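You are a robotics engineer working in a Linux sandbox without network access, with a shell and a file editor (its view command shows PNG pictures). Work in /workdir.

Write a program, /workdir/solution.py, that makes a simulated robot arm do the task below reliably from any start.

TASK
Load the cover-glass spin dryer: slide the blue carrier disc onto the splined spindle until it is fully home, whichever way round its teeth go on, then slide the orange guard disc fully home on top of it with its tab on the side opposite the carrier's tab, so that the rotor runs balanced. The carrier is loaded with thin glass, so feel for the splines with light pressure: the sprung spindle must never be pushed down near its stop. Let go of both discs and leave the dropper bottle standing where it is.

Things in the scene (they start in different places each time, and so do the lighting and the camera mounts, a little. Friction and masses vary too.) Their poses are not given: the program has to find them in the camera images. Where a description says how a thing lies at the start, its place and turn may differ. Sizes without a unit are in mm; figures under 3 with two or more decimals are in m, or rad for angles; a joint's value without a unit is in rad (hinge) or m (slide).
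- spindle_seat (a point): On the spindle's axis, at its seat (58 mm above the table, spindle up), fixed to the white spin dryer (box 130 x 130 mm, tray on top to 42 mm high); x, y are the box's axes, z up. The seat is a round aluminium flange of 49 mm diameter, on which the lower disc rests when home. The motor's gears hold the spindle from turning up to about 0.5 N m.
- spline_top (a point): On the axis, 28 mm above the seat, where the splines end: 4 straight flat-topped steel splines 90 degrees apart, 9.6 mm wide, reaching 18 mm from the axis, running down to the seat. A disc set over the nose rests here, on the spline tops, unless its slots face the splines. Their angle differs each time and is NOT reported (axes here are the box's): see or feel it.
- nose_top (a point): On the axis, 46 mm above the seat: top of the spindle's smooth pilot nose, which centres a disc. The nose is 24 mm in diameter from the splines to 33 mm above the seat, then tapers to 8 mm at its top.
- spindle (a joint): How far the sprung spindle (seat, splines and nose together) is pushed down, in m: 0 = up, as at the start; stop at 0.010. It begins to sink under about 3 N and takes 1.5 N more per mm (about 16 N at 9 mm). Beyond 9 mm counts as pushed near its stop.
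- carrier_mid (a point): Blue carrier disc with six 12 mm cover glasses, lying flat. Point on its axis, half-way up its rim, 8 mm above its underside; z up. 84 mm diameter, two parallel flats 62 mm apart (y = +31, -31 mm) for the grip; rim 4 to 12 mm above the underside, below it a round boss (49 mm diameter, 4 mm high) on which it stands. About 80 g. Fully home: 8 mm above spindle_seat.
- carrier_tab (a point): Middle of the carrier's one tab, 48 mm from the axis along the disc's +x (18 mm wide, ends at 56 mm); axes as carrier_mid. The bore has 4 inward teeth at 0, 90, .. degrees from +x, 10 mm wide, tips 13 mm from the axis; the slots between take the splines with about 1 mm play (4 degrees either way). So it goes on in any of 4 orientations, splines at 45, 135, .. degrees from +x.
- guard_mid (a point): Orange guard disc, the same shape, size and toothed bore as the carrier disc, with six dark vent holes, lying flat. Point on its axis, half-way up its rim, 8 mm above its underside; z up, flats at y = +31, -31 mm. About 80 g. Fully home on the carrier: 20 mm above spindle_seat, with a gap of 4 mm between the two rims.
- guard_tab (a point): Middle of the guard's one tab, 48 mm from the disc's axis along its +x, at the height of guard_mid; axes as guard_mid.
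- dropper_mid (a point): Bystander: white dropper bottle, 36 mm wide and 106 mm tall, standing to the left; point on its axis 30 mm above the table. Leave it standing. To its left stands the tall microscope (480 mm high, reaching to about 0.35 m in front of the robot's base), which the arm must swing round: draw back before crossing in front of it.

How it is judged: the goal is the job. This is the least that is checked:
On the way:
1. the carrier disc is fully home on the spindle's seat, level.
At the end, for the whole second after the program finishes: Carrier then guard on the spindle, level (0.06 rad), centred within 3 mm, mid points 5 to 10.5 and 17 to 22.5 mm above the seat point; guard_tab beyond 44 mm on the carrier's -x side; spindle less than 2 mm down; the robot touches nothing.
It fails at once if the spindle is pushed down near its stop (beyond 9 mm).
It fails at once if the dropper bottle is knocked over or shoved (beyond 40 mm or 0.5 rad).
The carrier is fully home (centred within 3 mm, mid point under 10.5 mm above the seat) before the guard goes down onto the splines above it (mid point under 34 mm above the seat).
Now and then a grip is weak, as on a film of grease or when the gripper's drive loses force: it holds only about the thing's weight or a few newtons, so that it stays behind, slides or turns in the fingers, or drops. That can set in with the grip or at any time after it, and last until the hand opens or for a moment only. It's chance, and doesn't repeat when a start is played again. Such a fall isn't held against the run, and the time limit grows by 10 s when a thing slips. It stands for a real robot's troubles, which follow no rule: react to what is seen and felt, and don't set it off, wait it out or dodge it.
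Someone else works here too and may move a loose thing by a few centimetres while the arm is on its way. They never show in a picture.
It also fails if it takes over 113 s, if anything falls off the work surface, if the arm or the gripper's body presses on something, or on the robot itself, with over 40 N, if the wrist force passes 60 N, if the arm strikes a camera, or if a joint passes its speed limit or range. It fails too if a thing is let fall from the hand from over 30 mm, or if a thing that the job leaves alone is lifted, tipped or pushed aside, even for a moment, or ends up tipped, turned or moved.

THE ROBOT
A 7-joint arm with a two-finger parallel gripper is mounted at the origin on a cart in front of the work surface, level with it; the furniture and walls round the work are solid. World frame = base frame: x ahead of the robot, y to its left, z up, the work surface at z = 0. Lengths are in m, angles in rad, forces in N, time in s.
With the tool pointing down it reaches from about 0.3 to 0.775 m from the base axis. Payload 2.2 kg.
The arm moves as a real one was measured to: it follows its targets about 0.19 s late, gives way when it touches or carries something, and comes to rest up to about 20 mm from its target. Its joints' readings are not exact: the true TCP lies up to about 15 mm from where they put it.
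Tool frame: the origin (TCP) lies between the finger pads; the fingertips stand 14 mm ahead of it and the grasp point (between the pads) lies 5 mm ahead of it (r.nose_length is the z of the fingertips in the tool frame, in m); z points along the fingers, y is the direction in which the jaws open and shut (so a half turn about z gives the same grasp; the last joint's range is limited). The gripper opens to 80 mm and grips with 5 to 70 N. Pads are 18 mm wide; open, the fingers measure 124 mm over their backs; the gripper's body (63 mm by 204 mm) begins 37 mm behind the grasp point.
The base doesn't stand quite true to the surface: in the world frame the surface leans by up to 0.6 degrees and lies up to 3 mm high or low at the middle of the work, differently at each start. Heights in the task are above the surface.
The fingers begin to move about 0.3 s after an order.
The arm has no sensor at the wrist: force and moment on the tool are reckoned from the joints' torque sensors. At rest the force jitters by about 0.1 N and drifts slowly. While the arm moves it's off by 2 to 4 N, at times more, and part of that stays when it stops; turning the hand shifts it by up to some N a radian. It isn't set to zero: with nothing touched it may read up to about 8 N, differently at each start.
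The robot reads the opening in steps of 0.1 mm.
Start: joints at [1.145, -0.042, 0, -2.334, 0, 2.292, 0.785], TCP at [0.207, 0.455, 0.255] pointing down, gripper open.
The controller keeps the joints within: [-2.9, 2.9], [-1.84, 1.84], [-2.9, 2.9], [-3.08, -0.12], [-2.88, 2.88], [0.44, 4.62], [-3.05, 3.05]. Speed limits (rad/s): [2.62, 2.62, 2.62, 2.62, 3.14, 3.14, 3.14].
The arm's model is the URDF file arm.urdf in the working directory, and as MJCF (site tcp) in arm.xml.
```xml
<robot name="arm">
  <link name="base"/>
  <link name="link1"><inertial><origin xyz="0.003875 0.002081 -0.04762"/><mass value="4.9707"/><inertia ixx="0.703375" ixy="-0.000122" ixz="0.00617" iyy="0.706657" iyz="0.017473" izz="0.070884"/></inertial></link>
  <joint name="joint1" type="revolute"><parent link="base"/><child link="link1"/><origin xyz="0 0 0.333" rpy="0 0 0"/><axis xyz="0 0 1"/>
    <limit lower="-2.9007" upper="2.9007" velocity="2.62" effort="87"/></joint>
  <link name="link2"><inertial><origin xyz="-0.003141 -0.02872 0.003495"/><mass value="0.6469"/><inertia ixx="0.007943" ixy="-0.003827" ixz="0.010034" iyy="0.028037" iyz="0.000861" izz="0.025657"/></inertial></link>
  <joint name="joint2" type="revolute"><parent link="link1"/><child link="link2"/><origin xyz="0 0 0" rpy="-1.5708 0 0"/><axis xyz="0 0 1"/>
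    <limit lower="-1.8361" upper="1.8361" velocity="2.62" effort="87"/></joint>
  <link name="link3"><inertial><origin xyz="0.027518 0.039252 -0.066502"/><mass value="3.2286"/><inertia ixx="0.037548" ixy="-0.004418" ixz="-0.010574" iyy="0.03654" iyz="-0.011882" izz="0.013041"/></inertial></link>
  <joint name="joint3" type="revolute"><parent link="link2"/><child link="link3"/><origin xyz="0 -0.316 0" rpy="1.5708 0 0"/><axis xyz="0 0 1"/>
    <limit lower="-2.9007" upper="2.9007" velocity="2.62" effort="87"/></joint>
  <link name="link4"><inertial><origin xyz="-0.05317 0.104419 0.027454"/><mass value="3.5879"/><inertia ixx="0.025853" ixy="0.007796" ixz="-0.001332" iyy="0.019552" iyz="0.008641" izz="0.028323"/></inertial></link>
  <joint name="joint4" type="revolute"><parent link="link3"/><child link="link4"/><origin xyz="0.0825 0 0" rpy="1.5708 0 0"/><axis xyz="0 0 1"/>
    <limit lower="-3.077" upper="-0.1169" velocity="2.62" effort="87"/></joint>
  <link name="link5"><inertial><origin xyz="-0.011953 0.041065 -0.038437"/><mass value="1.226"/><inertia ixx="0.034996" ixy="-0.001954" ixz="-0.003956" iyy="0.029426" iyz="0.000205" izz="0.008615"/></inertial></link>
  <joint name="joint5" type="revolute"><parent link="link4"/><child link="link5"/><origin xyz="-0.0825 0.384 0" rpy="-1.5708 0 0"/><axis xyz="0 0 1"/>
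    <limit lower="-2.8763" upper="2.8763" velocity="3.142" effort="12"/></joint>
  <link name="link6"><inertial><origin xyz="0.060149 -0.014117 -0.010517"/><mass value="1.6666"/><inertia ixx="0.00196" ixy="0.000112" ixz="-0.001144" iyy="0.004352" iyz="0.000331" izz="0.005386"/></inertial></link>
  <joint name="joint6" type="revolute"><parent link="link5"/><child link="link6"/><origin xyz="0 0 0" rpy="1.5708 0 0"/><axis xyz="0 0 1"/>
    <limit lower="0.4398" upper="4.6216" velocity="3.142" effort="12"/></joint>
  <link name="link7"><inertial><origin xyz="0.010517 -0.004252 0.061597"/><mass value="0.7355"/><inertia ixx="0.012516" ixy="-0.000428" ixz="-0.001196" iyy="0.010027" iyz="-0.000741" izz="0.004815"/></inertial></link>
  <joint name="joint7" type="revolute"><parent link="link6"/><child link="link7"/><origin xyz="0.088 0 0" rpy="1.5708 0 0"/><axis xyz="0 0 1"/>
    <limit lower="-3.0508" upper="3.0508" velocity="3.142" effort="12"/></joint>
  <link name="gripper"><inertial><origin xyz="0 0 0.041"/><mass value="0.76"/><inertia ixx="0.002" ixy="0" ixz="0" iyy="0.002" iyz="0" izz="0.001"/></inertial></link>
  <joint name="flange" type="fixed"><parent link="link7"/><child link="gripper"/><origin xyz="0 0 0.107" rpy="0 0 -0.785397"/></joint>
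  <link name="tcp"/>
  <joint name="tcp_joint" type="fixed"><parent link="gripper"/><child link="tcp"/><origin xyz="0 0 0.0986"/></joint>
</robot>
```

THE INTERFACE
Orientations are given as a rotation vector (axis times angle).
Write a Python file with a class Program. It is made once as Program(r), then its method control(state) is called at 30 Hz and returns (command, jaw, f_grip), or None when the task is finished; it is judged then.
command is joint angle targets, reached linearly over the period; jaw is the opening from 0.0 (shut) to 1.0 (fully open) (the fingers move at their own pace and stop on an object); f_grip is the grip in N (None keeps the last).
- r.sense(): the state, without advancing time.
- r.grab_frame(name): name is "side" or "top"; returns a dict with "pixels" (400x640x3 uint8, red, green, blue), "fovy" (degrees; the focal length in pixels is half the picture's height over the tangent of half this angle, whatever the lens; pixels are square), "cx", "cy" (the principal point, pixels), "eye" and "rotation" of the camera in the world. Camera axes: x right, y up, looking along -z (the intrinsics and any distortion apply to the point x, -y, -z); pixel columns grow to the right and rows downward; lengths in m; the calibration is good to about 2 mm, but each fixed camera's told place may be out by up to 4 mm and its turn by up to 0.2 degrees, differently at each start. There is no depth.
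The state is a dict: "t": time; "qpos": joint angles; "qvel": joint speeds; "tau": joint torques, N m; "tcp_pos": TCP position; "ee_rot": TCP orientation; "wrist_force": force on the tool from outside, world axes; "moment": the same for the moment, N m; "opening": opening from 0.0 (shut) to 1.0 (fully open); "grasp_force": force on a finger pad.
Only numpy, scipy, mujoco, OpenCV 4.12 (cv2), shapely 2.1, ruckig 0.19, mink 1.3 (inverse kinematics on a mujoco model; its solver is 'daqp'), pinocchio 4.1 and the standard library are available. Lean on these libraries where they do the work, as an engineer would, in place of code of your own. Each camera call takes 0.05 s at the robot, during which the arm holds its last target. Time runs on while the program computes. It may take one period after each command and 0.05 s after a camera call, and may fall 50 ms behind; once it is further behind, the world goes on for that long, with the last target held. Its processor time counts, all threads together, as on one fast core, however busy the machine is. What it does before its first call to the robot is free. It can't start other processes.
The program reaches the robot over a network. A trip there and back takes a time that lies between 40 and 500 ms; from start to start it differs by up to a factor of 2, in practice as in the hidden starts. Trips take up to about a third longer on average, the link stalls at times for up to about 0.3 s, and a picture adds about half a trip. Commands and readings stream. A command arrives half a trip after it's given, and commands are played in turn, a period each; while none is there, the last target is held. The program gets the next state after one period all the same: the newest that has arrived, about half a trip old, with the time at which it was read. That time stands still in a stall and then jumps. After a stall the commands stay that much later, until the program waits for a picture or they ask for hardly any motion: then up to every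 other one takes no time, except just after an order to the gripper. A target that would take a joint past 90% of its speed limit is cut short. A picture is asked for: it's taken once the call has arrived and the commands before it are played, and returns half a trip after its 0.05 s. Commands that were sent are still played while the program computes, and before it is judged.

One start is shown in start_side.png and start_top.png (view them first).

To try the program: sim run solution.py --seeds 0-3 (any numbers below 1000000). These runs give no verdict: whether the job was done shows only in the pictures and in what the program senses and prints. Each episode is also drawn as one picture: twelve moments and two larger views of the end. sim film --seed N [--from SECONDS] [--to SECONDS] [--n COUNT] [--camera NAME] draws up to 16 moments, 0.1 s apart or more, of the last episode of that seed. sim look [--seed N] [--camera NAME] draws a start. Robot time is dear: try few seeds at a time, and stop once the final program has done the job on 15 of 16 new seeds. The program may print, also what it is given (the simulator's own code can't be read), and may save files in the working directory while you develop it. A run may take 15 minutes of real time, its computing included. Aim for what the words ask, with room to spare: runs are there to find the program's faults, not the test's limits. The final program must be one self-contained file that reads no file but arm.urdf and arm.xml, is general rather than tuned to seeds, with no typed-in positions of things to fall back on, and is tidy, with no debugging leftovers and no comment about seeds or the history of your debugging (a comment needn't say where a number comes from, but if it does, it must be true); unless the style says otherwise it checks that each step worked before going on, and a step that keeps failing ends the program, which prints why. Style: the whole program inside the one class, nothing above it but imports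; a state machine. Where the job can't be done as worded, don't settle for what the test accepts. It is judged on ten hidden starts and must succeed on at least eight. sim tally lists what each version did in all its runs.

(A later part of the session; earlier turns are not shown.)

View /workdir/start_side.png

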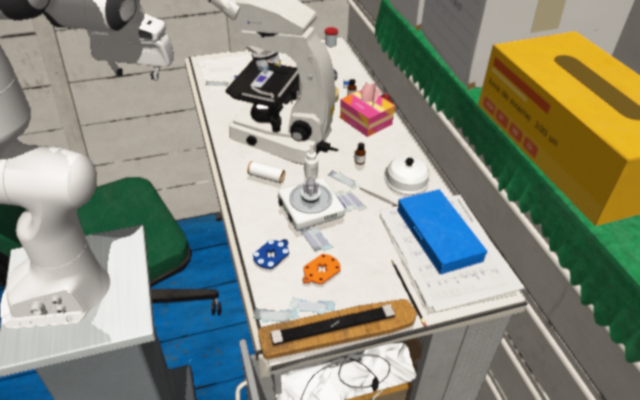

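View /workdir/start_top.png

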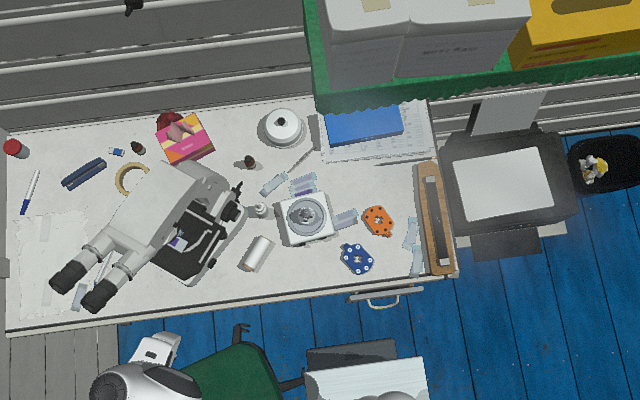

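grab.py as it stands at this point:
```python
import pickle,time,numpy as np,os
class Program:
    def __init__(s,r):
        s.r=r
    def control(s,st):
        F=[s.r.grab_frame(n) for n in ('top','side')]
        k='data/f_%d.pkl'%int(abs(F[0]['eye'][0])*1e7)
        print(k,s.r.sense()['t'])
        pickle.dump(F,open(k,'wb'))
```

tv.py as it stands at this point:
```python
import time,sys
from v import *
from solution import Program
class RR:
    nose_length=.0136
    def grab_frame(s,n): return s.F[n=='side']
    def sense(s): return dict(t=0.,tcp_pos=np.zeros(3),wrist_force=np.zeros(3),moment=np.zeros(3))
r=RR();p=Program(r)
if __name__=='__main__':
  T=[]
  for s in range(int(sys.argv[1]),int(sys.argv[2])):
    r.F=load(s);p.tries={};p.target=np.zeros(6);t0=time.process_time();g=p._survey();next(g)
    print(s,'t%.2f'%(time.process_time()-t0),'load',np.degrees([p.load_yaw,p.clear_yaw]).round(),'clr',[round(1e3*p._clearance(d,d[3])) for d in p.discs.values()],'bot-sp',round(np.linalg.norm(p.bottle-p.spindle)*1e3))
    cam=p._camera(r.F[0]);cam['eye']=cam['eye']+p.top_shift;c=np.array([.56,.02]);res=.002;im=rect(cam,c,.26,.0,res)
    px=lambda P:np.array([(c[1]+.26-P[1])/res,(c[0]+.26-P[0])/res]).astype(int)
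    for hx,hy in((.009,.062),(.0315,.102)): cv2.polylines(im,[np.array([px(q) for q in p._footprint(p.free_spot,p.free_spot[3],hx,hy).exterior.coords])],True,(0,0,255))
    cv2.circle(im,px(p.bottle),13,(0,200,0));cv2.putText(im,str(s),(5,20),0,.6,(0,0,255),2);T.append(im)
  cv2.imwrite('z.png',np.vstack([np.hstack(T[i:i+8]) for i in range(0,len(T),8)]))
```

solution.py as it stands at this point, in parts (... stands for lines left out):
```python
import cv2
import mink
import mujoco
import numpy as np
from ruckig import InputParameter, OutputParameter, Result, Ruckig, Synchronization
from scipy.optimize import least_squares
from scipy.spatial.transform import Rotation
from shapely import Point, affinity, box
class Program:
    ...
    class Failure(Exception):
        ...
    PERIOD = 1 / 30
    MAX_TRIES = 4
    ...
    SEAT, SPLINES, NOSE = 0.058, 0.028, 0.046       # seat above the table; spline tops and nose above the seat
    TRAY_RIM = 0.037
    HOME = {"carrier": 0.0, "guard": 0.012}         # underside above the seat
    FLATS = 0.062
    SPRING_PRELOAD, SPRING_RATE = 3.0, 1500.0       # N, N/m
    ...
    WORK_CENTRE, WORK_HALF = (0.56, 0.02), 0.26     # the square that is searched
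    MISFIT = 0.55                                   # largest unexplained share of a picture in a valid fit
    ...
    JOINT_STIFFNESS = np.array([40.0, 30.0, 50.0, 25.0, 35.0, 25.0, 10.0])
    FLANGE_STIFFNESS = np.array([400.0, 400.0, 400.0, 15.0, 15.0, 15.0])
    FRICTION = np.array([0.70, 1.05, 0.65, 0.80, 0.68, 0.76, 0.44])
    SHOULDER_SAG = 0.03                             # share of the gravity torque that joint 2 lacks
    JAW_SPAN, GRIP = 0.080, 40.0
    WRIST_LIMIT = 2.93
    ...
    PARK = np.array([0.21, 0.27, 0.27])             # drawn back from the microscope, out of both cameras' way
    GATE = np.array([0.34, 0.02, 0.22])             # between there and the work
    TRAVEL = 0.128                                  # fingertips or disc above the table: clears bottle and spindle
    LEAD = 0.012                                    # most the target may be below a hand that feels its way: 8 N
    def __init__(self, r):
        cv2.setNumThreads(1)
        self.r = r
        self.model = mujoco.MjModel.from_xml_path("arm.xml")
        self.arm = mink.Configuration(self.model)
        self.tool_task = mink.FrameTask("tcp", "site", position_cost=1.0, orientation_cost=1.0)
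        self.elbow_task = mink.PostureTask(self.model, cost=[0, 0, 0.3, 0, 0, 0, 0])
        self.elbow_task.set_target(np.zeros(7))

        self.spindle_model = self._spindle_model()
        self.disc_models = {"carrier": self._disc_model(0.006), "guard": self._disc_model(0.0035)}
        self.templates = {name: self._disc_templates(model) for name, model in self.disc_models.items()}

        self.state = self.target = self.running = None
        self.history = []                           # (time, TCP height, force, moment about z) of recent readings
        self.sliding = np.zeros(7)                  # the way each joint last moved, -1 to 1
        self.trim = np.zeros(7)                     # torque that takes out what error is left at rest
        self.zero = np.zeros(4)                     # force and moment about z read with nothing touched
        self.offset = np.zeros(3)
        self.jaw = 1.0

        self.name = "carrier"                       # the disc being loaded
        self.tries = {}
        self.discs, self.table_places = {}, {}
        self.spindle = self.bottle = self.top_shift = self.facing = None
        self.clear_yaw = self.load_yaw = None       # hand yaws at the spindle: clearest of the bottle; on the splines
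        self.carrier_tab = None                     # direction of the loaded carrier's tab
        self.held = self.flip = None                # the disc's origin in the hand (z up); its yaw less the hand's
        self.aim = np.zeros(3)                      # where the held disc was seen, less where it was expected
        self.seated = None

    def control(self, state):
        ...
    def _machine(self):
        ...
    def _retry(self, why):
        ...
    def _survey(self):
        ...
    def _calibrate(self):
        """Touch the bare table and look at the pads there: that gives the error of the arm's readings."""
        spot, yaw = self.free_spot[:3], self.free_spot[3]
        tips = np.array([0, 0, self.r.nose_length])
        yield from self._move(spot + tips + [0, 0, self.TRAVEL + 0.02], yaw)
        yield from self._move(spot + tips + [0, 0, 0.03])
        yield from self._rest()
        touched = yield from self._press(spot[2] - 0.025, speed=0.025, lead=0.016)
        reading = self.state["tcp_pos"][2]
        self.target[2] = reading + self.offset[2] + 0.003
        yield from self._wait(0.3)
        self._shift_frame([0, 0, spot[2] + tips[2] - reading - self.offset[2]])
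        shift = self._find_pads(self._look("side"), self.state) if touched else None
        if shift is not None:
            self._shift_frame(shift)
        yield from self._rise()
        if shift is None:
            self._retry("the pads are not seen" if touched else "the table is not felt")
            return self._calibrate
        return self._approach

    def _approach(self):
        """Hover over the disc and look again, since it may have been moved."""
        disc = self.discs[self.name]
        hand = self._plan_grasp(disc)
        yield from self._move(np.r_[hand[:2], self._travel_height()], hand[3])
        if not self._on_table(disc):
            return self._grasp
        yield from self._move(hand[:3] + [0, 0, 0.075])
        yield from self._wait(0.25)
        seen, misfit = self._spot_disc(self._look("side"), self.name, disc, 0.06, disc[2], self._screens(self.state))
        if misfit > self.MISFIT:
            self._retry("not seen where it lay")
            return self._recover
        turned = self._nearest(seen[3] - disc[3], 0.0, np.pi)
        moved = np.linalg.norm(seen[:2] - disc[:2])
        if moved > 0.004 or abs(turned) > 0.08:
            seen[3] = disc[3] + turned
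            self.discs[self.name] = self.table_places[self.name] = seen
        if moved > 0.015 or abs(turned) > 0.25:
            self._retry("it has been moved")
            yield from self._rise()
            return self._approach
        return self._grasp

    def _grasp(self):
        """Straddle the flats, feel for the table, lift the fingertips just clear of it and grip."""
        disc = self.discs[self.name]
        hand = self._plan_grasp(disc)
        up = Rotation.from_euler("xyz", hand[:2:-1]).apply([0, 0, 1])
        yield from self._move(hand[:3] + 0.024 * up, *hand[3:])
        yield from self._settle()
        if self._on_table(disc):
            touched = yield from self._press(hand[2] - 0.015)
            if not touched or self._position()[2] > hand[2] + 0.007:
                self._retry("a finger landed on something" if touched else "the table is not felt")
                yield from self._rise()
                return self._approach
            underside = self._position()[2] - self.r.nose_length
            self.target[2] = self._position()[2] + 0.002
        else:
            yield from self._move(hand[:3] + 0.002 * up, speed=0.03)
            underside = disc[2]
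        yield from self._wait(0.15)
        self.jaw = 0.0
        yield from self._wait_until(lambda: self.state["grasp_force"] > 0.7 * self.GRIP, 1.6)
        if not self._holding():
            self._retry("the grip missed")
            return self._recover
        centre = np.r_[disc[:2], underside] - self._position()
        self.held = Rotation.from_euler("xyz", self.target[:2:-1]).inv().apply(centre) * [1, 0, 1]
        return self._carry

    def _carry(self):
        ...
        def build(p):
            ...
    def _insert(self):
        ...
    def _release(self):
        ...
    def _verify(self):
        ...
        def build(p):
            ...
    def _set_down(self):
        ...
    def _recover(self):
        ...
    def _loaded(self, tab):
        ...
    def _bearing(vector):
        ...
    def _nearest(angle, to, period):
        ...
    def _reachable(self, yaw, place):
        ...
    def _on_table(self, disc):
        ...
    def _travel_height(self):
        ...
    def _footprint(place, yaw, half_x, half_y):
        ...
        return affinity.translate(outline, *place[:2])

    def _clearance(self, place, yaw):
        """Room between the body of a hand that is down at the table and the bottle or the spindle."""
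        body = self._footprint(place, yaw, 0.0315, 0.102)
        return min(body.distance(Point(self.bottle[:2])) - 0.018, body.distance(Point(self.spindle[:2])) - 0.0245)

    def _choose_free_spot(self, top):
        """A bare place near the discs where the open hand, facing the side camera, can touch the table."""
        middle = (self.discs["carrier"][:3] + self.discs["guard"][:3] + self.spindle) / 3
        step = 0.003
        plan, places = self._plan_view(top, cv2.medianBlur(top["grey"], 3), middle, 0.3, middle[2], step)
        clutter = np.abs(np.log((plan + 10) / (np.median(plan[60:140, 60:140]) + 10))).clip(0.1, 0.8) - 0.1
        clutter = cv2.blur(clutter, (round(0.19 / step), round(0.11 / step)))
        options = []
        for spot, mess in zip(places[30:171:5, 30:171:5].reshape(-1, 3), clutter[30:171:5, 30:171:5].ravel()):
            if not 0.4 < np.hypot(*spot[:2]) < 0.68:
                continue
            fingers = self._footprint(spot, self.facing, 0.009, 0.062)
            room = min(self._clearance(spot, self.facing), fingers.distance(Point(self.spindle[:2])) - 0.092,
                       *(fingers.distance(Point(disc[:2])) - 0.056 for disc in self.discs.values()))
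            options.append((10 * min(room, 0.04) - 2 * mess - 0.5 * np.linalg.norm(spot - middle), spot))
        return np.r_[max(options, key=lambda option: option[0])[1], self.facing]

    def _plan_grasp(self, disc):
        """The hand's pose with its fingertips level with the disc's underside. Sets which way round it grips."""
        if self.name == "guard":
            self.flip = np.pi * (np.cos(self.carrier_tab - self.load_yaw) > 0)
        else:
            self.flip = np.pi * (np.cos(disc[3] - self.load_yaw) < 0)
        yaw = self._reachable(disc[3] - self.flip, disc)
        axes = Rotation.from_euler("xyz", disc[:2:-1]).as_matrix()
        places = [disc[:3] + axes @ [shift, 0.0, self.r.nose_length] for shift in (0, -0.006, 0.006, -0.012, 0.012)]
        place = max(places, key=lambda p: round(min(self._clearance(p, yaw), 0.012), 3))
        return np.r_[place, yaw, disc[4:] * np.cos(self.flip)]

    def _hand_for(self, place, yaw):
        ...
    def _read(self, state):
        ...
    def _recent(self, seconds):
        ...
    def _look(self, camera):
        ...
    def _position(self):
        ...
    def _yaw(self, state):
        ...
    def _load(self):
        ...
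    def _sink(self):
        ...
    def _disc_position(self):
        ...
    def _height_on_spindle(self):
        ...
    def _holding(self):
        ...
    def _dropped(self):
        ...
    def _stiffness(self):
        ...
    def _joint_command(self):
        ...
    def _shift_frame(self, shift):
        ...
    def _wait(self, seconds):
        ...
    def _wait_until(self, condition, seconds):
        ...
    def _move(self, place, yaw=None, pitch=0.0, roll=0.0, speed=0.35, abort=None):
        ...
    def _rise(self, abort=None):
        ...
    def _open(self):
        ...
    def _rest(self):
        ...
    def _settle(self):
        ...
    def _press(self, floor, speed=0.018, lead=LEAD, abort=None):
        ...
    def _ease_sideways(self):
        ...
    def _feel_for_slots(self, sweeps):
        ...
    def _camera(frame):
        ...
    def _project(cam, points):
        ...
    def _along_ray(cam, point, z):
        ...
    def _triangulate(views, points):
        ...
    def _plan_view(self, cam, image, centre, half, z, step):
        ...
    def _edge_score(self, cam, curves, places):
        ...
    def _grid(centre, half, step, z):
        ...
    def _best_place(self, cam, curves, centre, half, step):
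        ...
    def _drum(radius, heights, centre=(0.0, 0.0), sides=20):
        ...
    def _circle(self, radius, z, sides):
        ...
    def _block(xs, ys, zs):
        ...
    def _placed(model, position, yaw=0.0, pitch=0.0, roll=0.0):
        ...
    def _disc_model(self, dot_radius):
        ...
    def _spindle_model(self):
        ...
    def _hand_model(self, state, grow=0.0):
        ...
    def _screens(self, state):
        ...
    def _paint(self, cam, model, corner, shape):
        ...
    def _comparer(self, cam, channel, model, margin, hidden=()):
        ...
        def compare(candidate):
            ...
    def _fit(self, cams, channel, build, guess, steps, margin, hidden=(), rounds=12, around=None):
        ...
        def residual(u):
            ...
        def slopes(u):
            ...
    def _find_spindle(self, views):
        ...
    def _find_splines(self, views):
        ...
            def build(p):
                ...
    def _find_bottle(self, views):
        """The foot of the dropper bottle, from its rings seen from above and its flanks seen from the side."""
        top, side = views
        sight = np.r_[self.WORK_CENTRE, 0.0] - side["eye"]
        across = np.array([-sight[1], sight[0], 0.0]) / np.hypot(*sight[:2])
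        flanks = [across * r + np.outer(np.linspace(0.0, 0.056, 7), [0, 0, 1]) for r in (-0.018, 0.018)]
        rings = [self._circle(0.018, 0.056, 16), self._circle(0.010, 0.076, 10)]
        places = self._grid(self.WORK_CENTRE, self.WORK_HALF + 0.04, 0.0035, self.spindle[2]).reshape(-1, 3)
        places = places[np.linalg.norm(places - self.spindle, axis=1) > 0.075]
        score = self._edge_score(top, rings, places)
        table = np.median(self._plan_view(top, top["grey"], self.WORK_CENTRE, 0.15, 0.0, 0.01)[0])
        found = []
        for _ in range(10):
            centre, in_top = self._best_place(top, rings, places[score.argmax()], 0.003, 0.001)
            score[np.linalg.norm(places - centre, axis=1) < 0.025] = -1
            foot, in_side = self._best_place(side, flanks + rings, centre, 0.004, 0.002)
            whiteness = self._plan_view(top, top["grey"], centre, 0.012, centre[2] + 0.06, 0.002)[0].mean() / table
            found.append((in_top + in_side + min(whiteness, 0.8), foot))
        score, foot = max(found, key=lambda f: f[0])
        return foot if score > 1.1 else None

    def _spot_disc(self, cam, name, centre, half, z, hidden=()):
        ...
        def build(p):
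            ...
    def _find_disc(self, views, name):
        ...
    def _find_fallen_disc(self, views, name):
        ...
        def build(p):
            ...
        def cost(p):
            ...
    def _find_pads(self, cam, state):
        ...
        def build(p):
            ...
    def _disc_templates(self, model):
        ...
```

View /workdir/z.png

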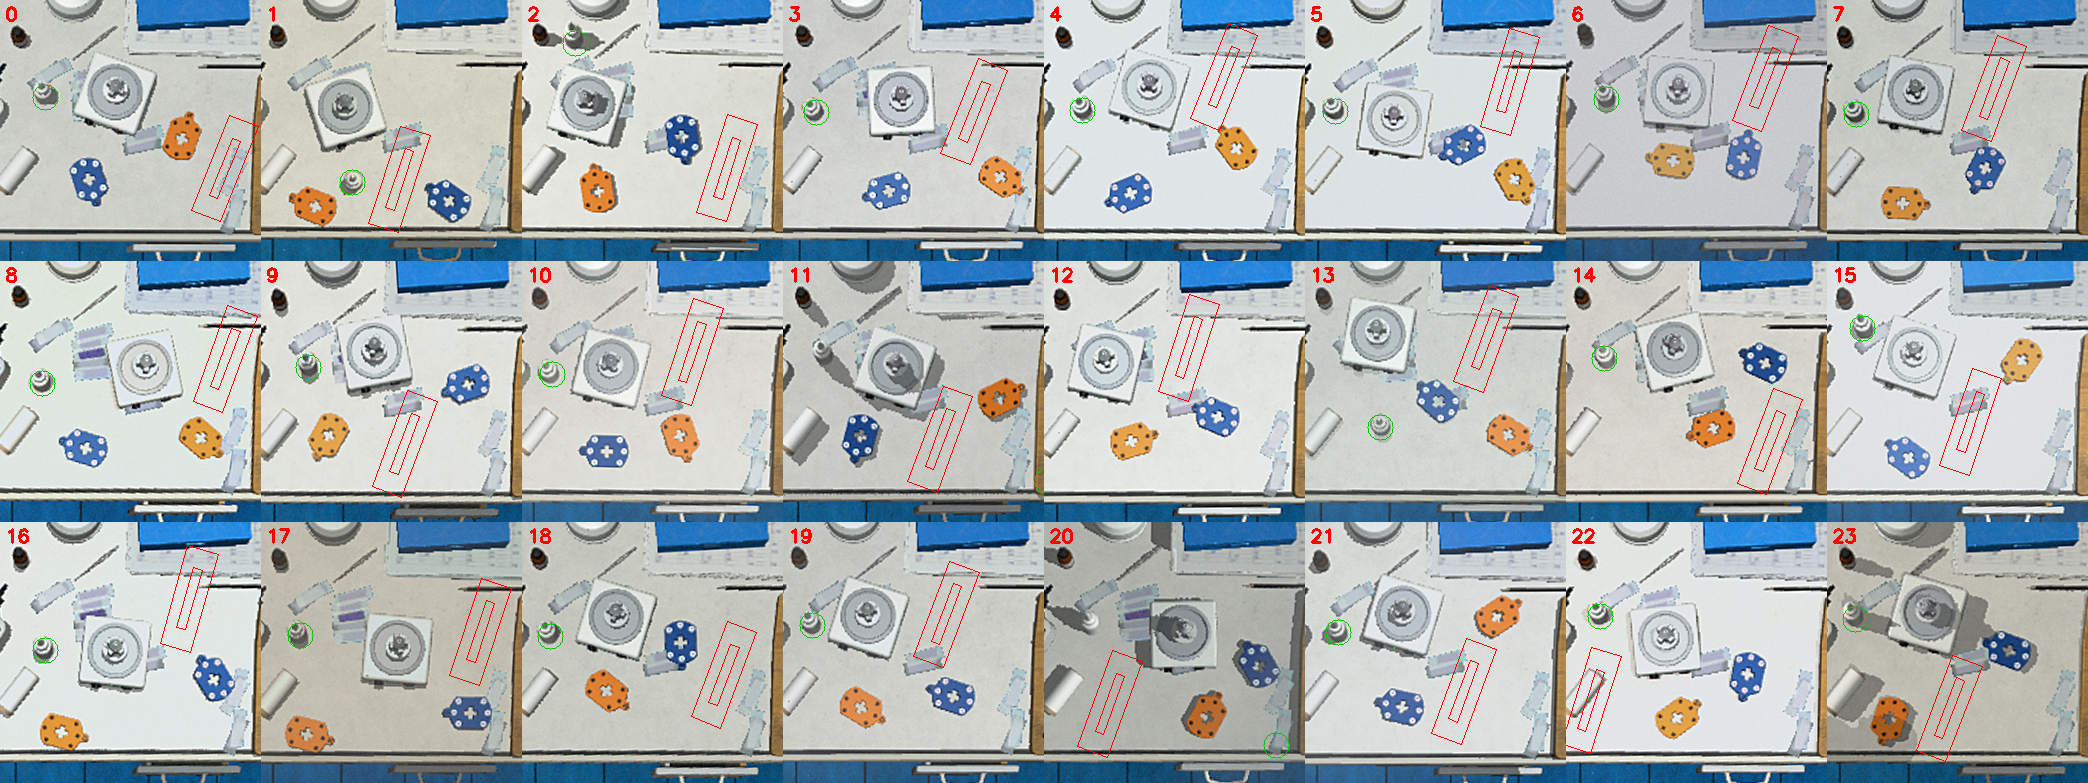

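```bash
cd /workdir; cat > ed.py <<'E'
def sub(old,new,cnt=1):
    s=open('solution.py').read(); assert s.count(old)>=1,old; assert cnt!=1 or s.count(old)==1,('dup',old); open('solution.py','w').write(s.replace(old,new))
def span(a,b,new):
    s=open('solution.py').read(); i=s.index(a); j=s.index(b,i+1); open('solution.py','w').write(s[:i]+new+s[j:])
E
python - <<'E'
from ed import *
span('    def _choose_free_spot','    def _plan_grasp','''    def _choose_free_spot(self, top):
        """A bare place among the things where the shut fingers can touch the table."""
        middle = (self.discs["carrier"][:3] + self.discs["guard"][:3] + self.spindle) / 3
        step = 0.003
        plan, places = self._plan_view(top, cv2.GaussianBlur(top["grey"], (3, 3), 0), middle, 0.27, middle[2], step)
        plain = cv2.morphologyEx(np.log(plan + 10), cv2.MORPH_GRADIENT, np.ones((3, 3))) < 0.1
        bare = cv2.distanceTransform(plain.astype(np.uint8), cv2.DIST_L2, 5) * step
        options = []
        for spot, radius in zip(places[30:-30:3, 30:-30:3].reshape(-1, 3), bare[30:-30:3, 30:-30:3].ravel()):
            if radius > 0.012 and 0.41 < spot[0] < 0.68:
                to_discs = min(np.linalg.norm(spot - disc[:3]) for disc in self.discs.values())
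                room = min(radius, self._clearance(spot, self.facing) + 0.01,
                           np.linalg.norm(spot - self.spindle) - 0.092, to_discs - 0.07, 0.05)
                options.append((room - 0.06 * np.linalg.norm(spot - middle), spot))
        return max(options, key=lambda option: option[0])[1]

''')
sub('''spot, yaw = self.free_spot[:3], self.free_spot[3]
''','''spot = self.free_spot
        self.jaw = 0.0
''')
sub("self.TRAVEL + 0.02], yaw)","self.TRAVEL + 0.02])")
sub('''        hand = self._plan_grasp(disc)
        yield from self._move(np.r_[hand[:2], self._travel''','''        hand = self._plan_grasp(disc)
        self.jaw = 1.0
        yield from self._move(np.r_[hand[:2], self._travel''')
sub('''        places = places[np.linalg.norm(places - self.spindle, axis=1) > 0.075]
        score = self._edge_score(top, rings, places)
''','''        places = places[(np.linalg.norm(places - self.spindle, axis=1) > 0.075) & (places[:, 1] > 0)]
        score = self._edge_score(top, rings, places) + self._edge_score(side, flanks + rings, places)
''')
sub("self.top_shift = self.facing = None","self.free_spot = self.top_shift = self.facing = None")
sub("        score, foot = max(found","        self.dbg = np.sort([f[0] for f in found])[::-1][:2]\n        score, foot = max(found")
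E
sed -i 's/p.free_spot\[3\]/p.facing/; s/(.009,.062)/(.009,.022)/; s/,.bot-sp./,p.dbg&/' tv.py
cat > grabmore.sh <<'E'
sim run grab.py --seeds $1 > g.log; python - <<'P'
import re,os
for s,k in re.findall(r'seed (\d+):.*?(data/\S+)',open('g.log').read(),re.S): os.rename(k,'data/s%s.pkl'%s)
P
E
sh grabmore.sh 24-63; python tv.py 0 64
```

View /workdir/z.png

```text
0 t0.43 load [99. 91.] clr [85, 27] [1.76 1.13] bot-sp 137
1 t0.41 load [3. 5.] clr [130, 3] [1.82 1.27] bot-sp 146
2 t0.56 load [-17.  11.] clr [66, 111] [1.67 1.29] bot-sp 133
3 t0.58 load [57. 68.] clr [47, 191] [1.97 1.23] bot-sp 169
4 t0.63 load [ 83. 106.] clr [71, 139] [1.81 1.28] bot-sp 139
5 t0.51 load [43. 79.] clr [46, 167] [1.96 1.3 ] bot-sp 120
6 t0.57 load [129.  93.] clr [59, 5] [1.81 1.24] bot-sp 143
7 t0.54 load [151. 107.] clr [67, 80] [1.93 1.3 ] bot-sp 123
8 t0.49 load [45. 70.] clr [62, 118] [1.77 1.29] bot-sp 200
9 t0.43 load [123. 100.] clr [102, 48] [1.66 1.25] bot-sp 133
10 t0.41 load [77. 94.] clr [35, 110] [1.86 1.28] bot-sp 118
11 t0.42 load [39. 78.] clr [87, 111] [1.43 1.33] bot-sp 141
12 t0.41 load [63. 72.] clr [187, 31] [1.78 1.18] bot-sp 192
13 t0.40 load [43. 70.] clr [6, 176] [1.82 1.28] bot-sp 178
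14 t0.38 load [115.  94.] clr [117, 40] [1.8  1.28] bot-sp 139
15 t0.59 load [79. 60.] clr [74, 92] [1.81 1.33] bot-sp 120
16 t0.60 load [97. 87.] clr [99, 44] [1.78 1.25] bot-sp 137
17 t0.63 load [57. 72.] clr [95, 74] [1.66 1.27] bot-sp 195
18 t0.63 load [115. 102.] clr [3, 19] [1.94 1.28] bot-sp 135
19 t0.65 load [55. 96.] clr [153, 47] [1.9  1.29] bot-sp 111
20 t0.64 load [101.  70.] clr [73, 64] [1.38 1.3 ] bot-sp 172
21 t0.60 load [ 85. 104.] clr [49, 100] [1.86 1.28] bot-sp 131
22 t0.64 load [93. 69.] clr [45, 28] [1.81 1.3 ] bot-sp 138
23 t0.60 load [89. 91.] clr [116, 121] [1.78 1.31] bot-sp 145
24 t0.46 load [97. 83.] clr [55, 124] [1.77 1.32] bot-sp 125
25 t0.44 load [49. 74.] clr [40, 75] [1.68 1.35] bot-sp 240
26 t0.42 load [37. 78.] clr [102, 118] [2.13 1.31] bot-sp 145
27 t0.42 load [33. 71.] clr [151, 63] [1.88 1.24] bot-sp 126
28 t0.46 load [31. 69.] clr [21, 133] [1.73 1.23] bot-sp 205
29 t0.43 load [47. 69.] clr [70, 62] [1.85 1.3 ] bot-sp 213
30 t0.43 load [111.  86.] clr [31, 34] [1.62 1.28] bot-sp 145
31 t0.42 load [107.  95.] clr [115, 53] [1.59 1.29] bot-sp 109
32 t0.45 load [99. 70.] clr [4, 83] [1.81 1.32] bot-sp 214
33 t0.40 load [89. 72.] clr [48, 130] [1.9 1.3] bot-sp 127
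34 t0.38 load [95. 75.] clr [118, 32] [1.88 1.29] bot-sp 118
35 t0.55 load [71. 68.] clr [43, 89] [1.92 1.32] bot-sp 233
36 t0.59 load [103.  88.] clr [33, 117] [1.83 1.3 ] bot-sp 112
37 t0.61 load [ 81. 119.] clr [12, 209] [1.7  1.14] bot-sp 123
38 t0.59 load [43. 67.] clr [136, 28] [1.68 1.25] bot-sp 192
39 t0.42 load [-1. 23.] clr [67, 3] [1.96 1.27] bot-sp 143
40 t0.44 load [ 89. 108.] clr [146, 79] [1.93 1.24] bot-sp 130
41 t0.43 load [135. 104.] clr [94, 71] [1.83 1.33] bot-sp 107
42 t0.39 load [61. 99.] clr [54, 35] [1.67 1.22] bot-sp 151
43 t0.39 load [111. 107.] clr [65, 34] [1.82 1.24] bot-sp 152
44 t0.43 load [77. 73.] clr [56, 20] [1.65 1.32] bot-sp 146
45 t0.61 load [107.  96.] clr [93, 156] [1.64 1.29] bot-sp 130
46 t0.60 load [43. 67.] clr [55, 68] [1.97 1.27] bot-sp 161
47 t0.58 load [115. 107.] clr [62, 79] [1.93 1.36] bot-sp 134
48 t0.58 load [111.  68.] clr [105, 107] [1.67 1.27] bot-sp 201
49 t0.45 load [109.  87.] clr [77, 128] [1.76 1.26] bot-sp 154
50 t0.41 load [81. 45.] clr [106, -1] [1.63 1.15] bot-sp 141
51 t0.40 load [103.  69.] clr [83, 157] [2.13 1.36] bot-sp 169
52 t0.39 load [ 75. 102.] clr [53, 69] [1.92 1.37] bot-sp 129
53 t0.41 load [ 71. 100.] clr [38, 110] [1.87 1.34] bot-sp 129
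54 t0.39 load [55. 95.] clr [50, 114] [1.95 1.39] bot-sp 133
55 t0.46 load [79. 74.] clr [17, 92] [1.72 1.34] bot-sp 239
56 t0.64 load [45. 69.] clr [192, 76] [1.74 1.38] bot-sp 181
57 t0.57 load [73. 55.] clr [194, 97] [2.   1.29] bot-sp 136
58 t0.62 load [111.  69.] clr [47, 86] [1.58 1.29] bot-sp 178
59 t0.57 load [57. 97.] clr [76, 99] [1.9  1.27] bot-sp 112
60 t0.44 load [53. 70.] clr [97, 65] [1.77 1.27] bot-sp 190
61 t0.42 load [91. 73.] clr [102, 66] [1.95 1.31] bot-sp 232
62 t0.39 load [99. 97.] clr [126, 96] [1.96 1.31] bot-sp 126
63 t0.39 load [65. 72.] clr [104, 82] [1.76 1.31] bot-sp 178
```

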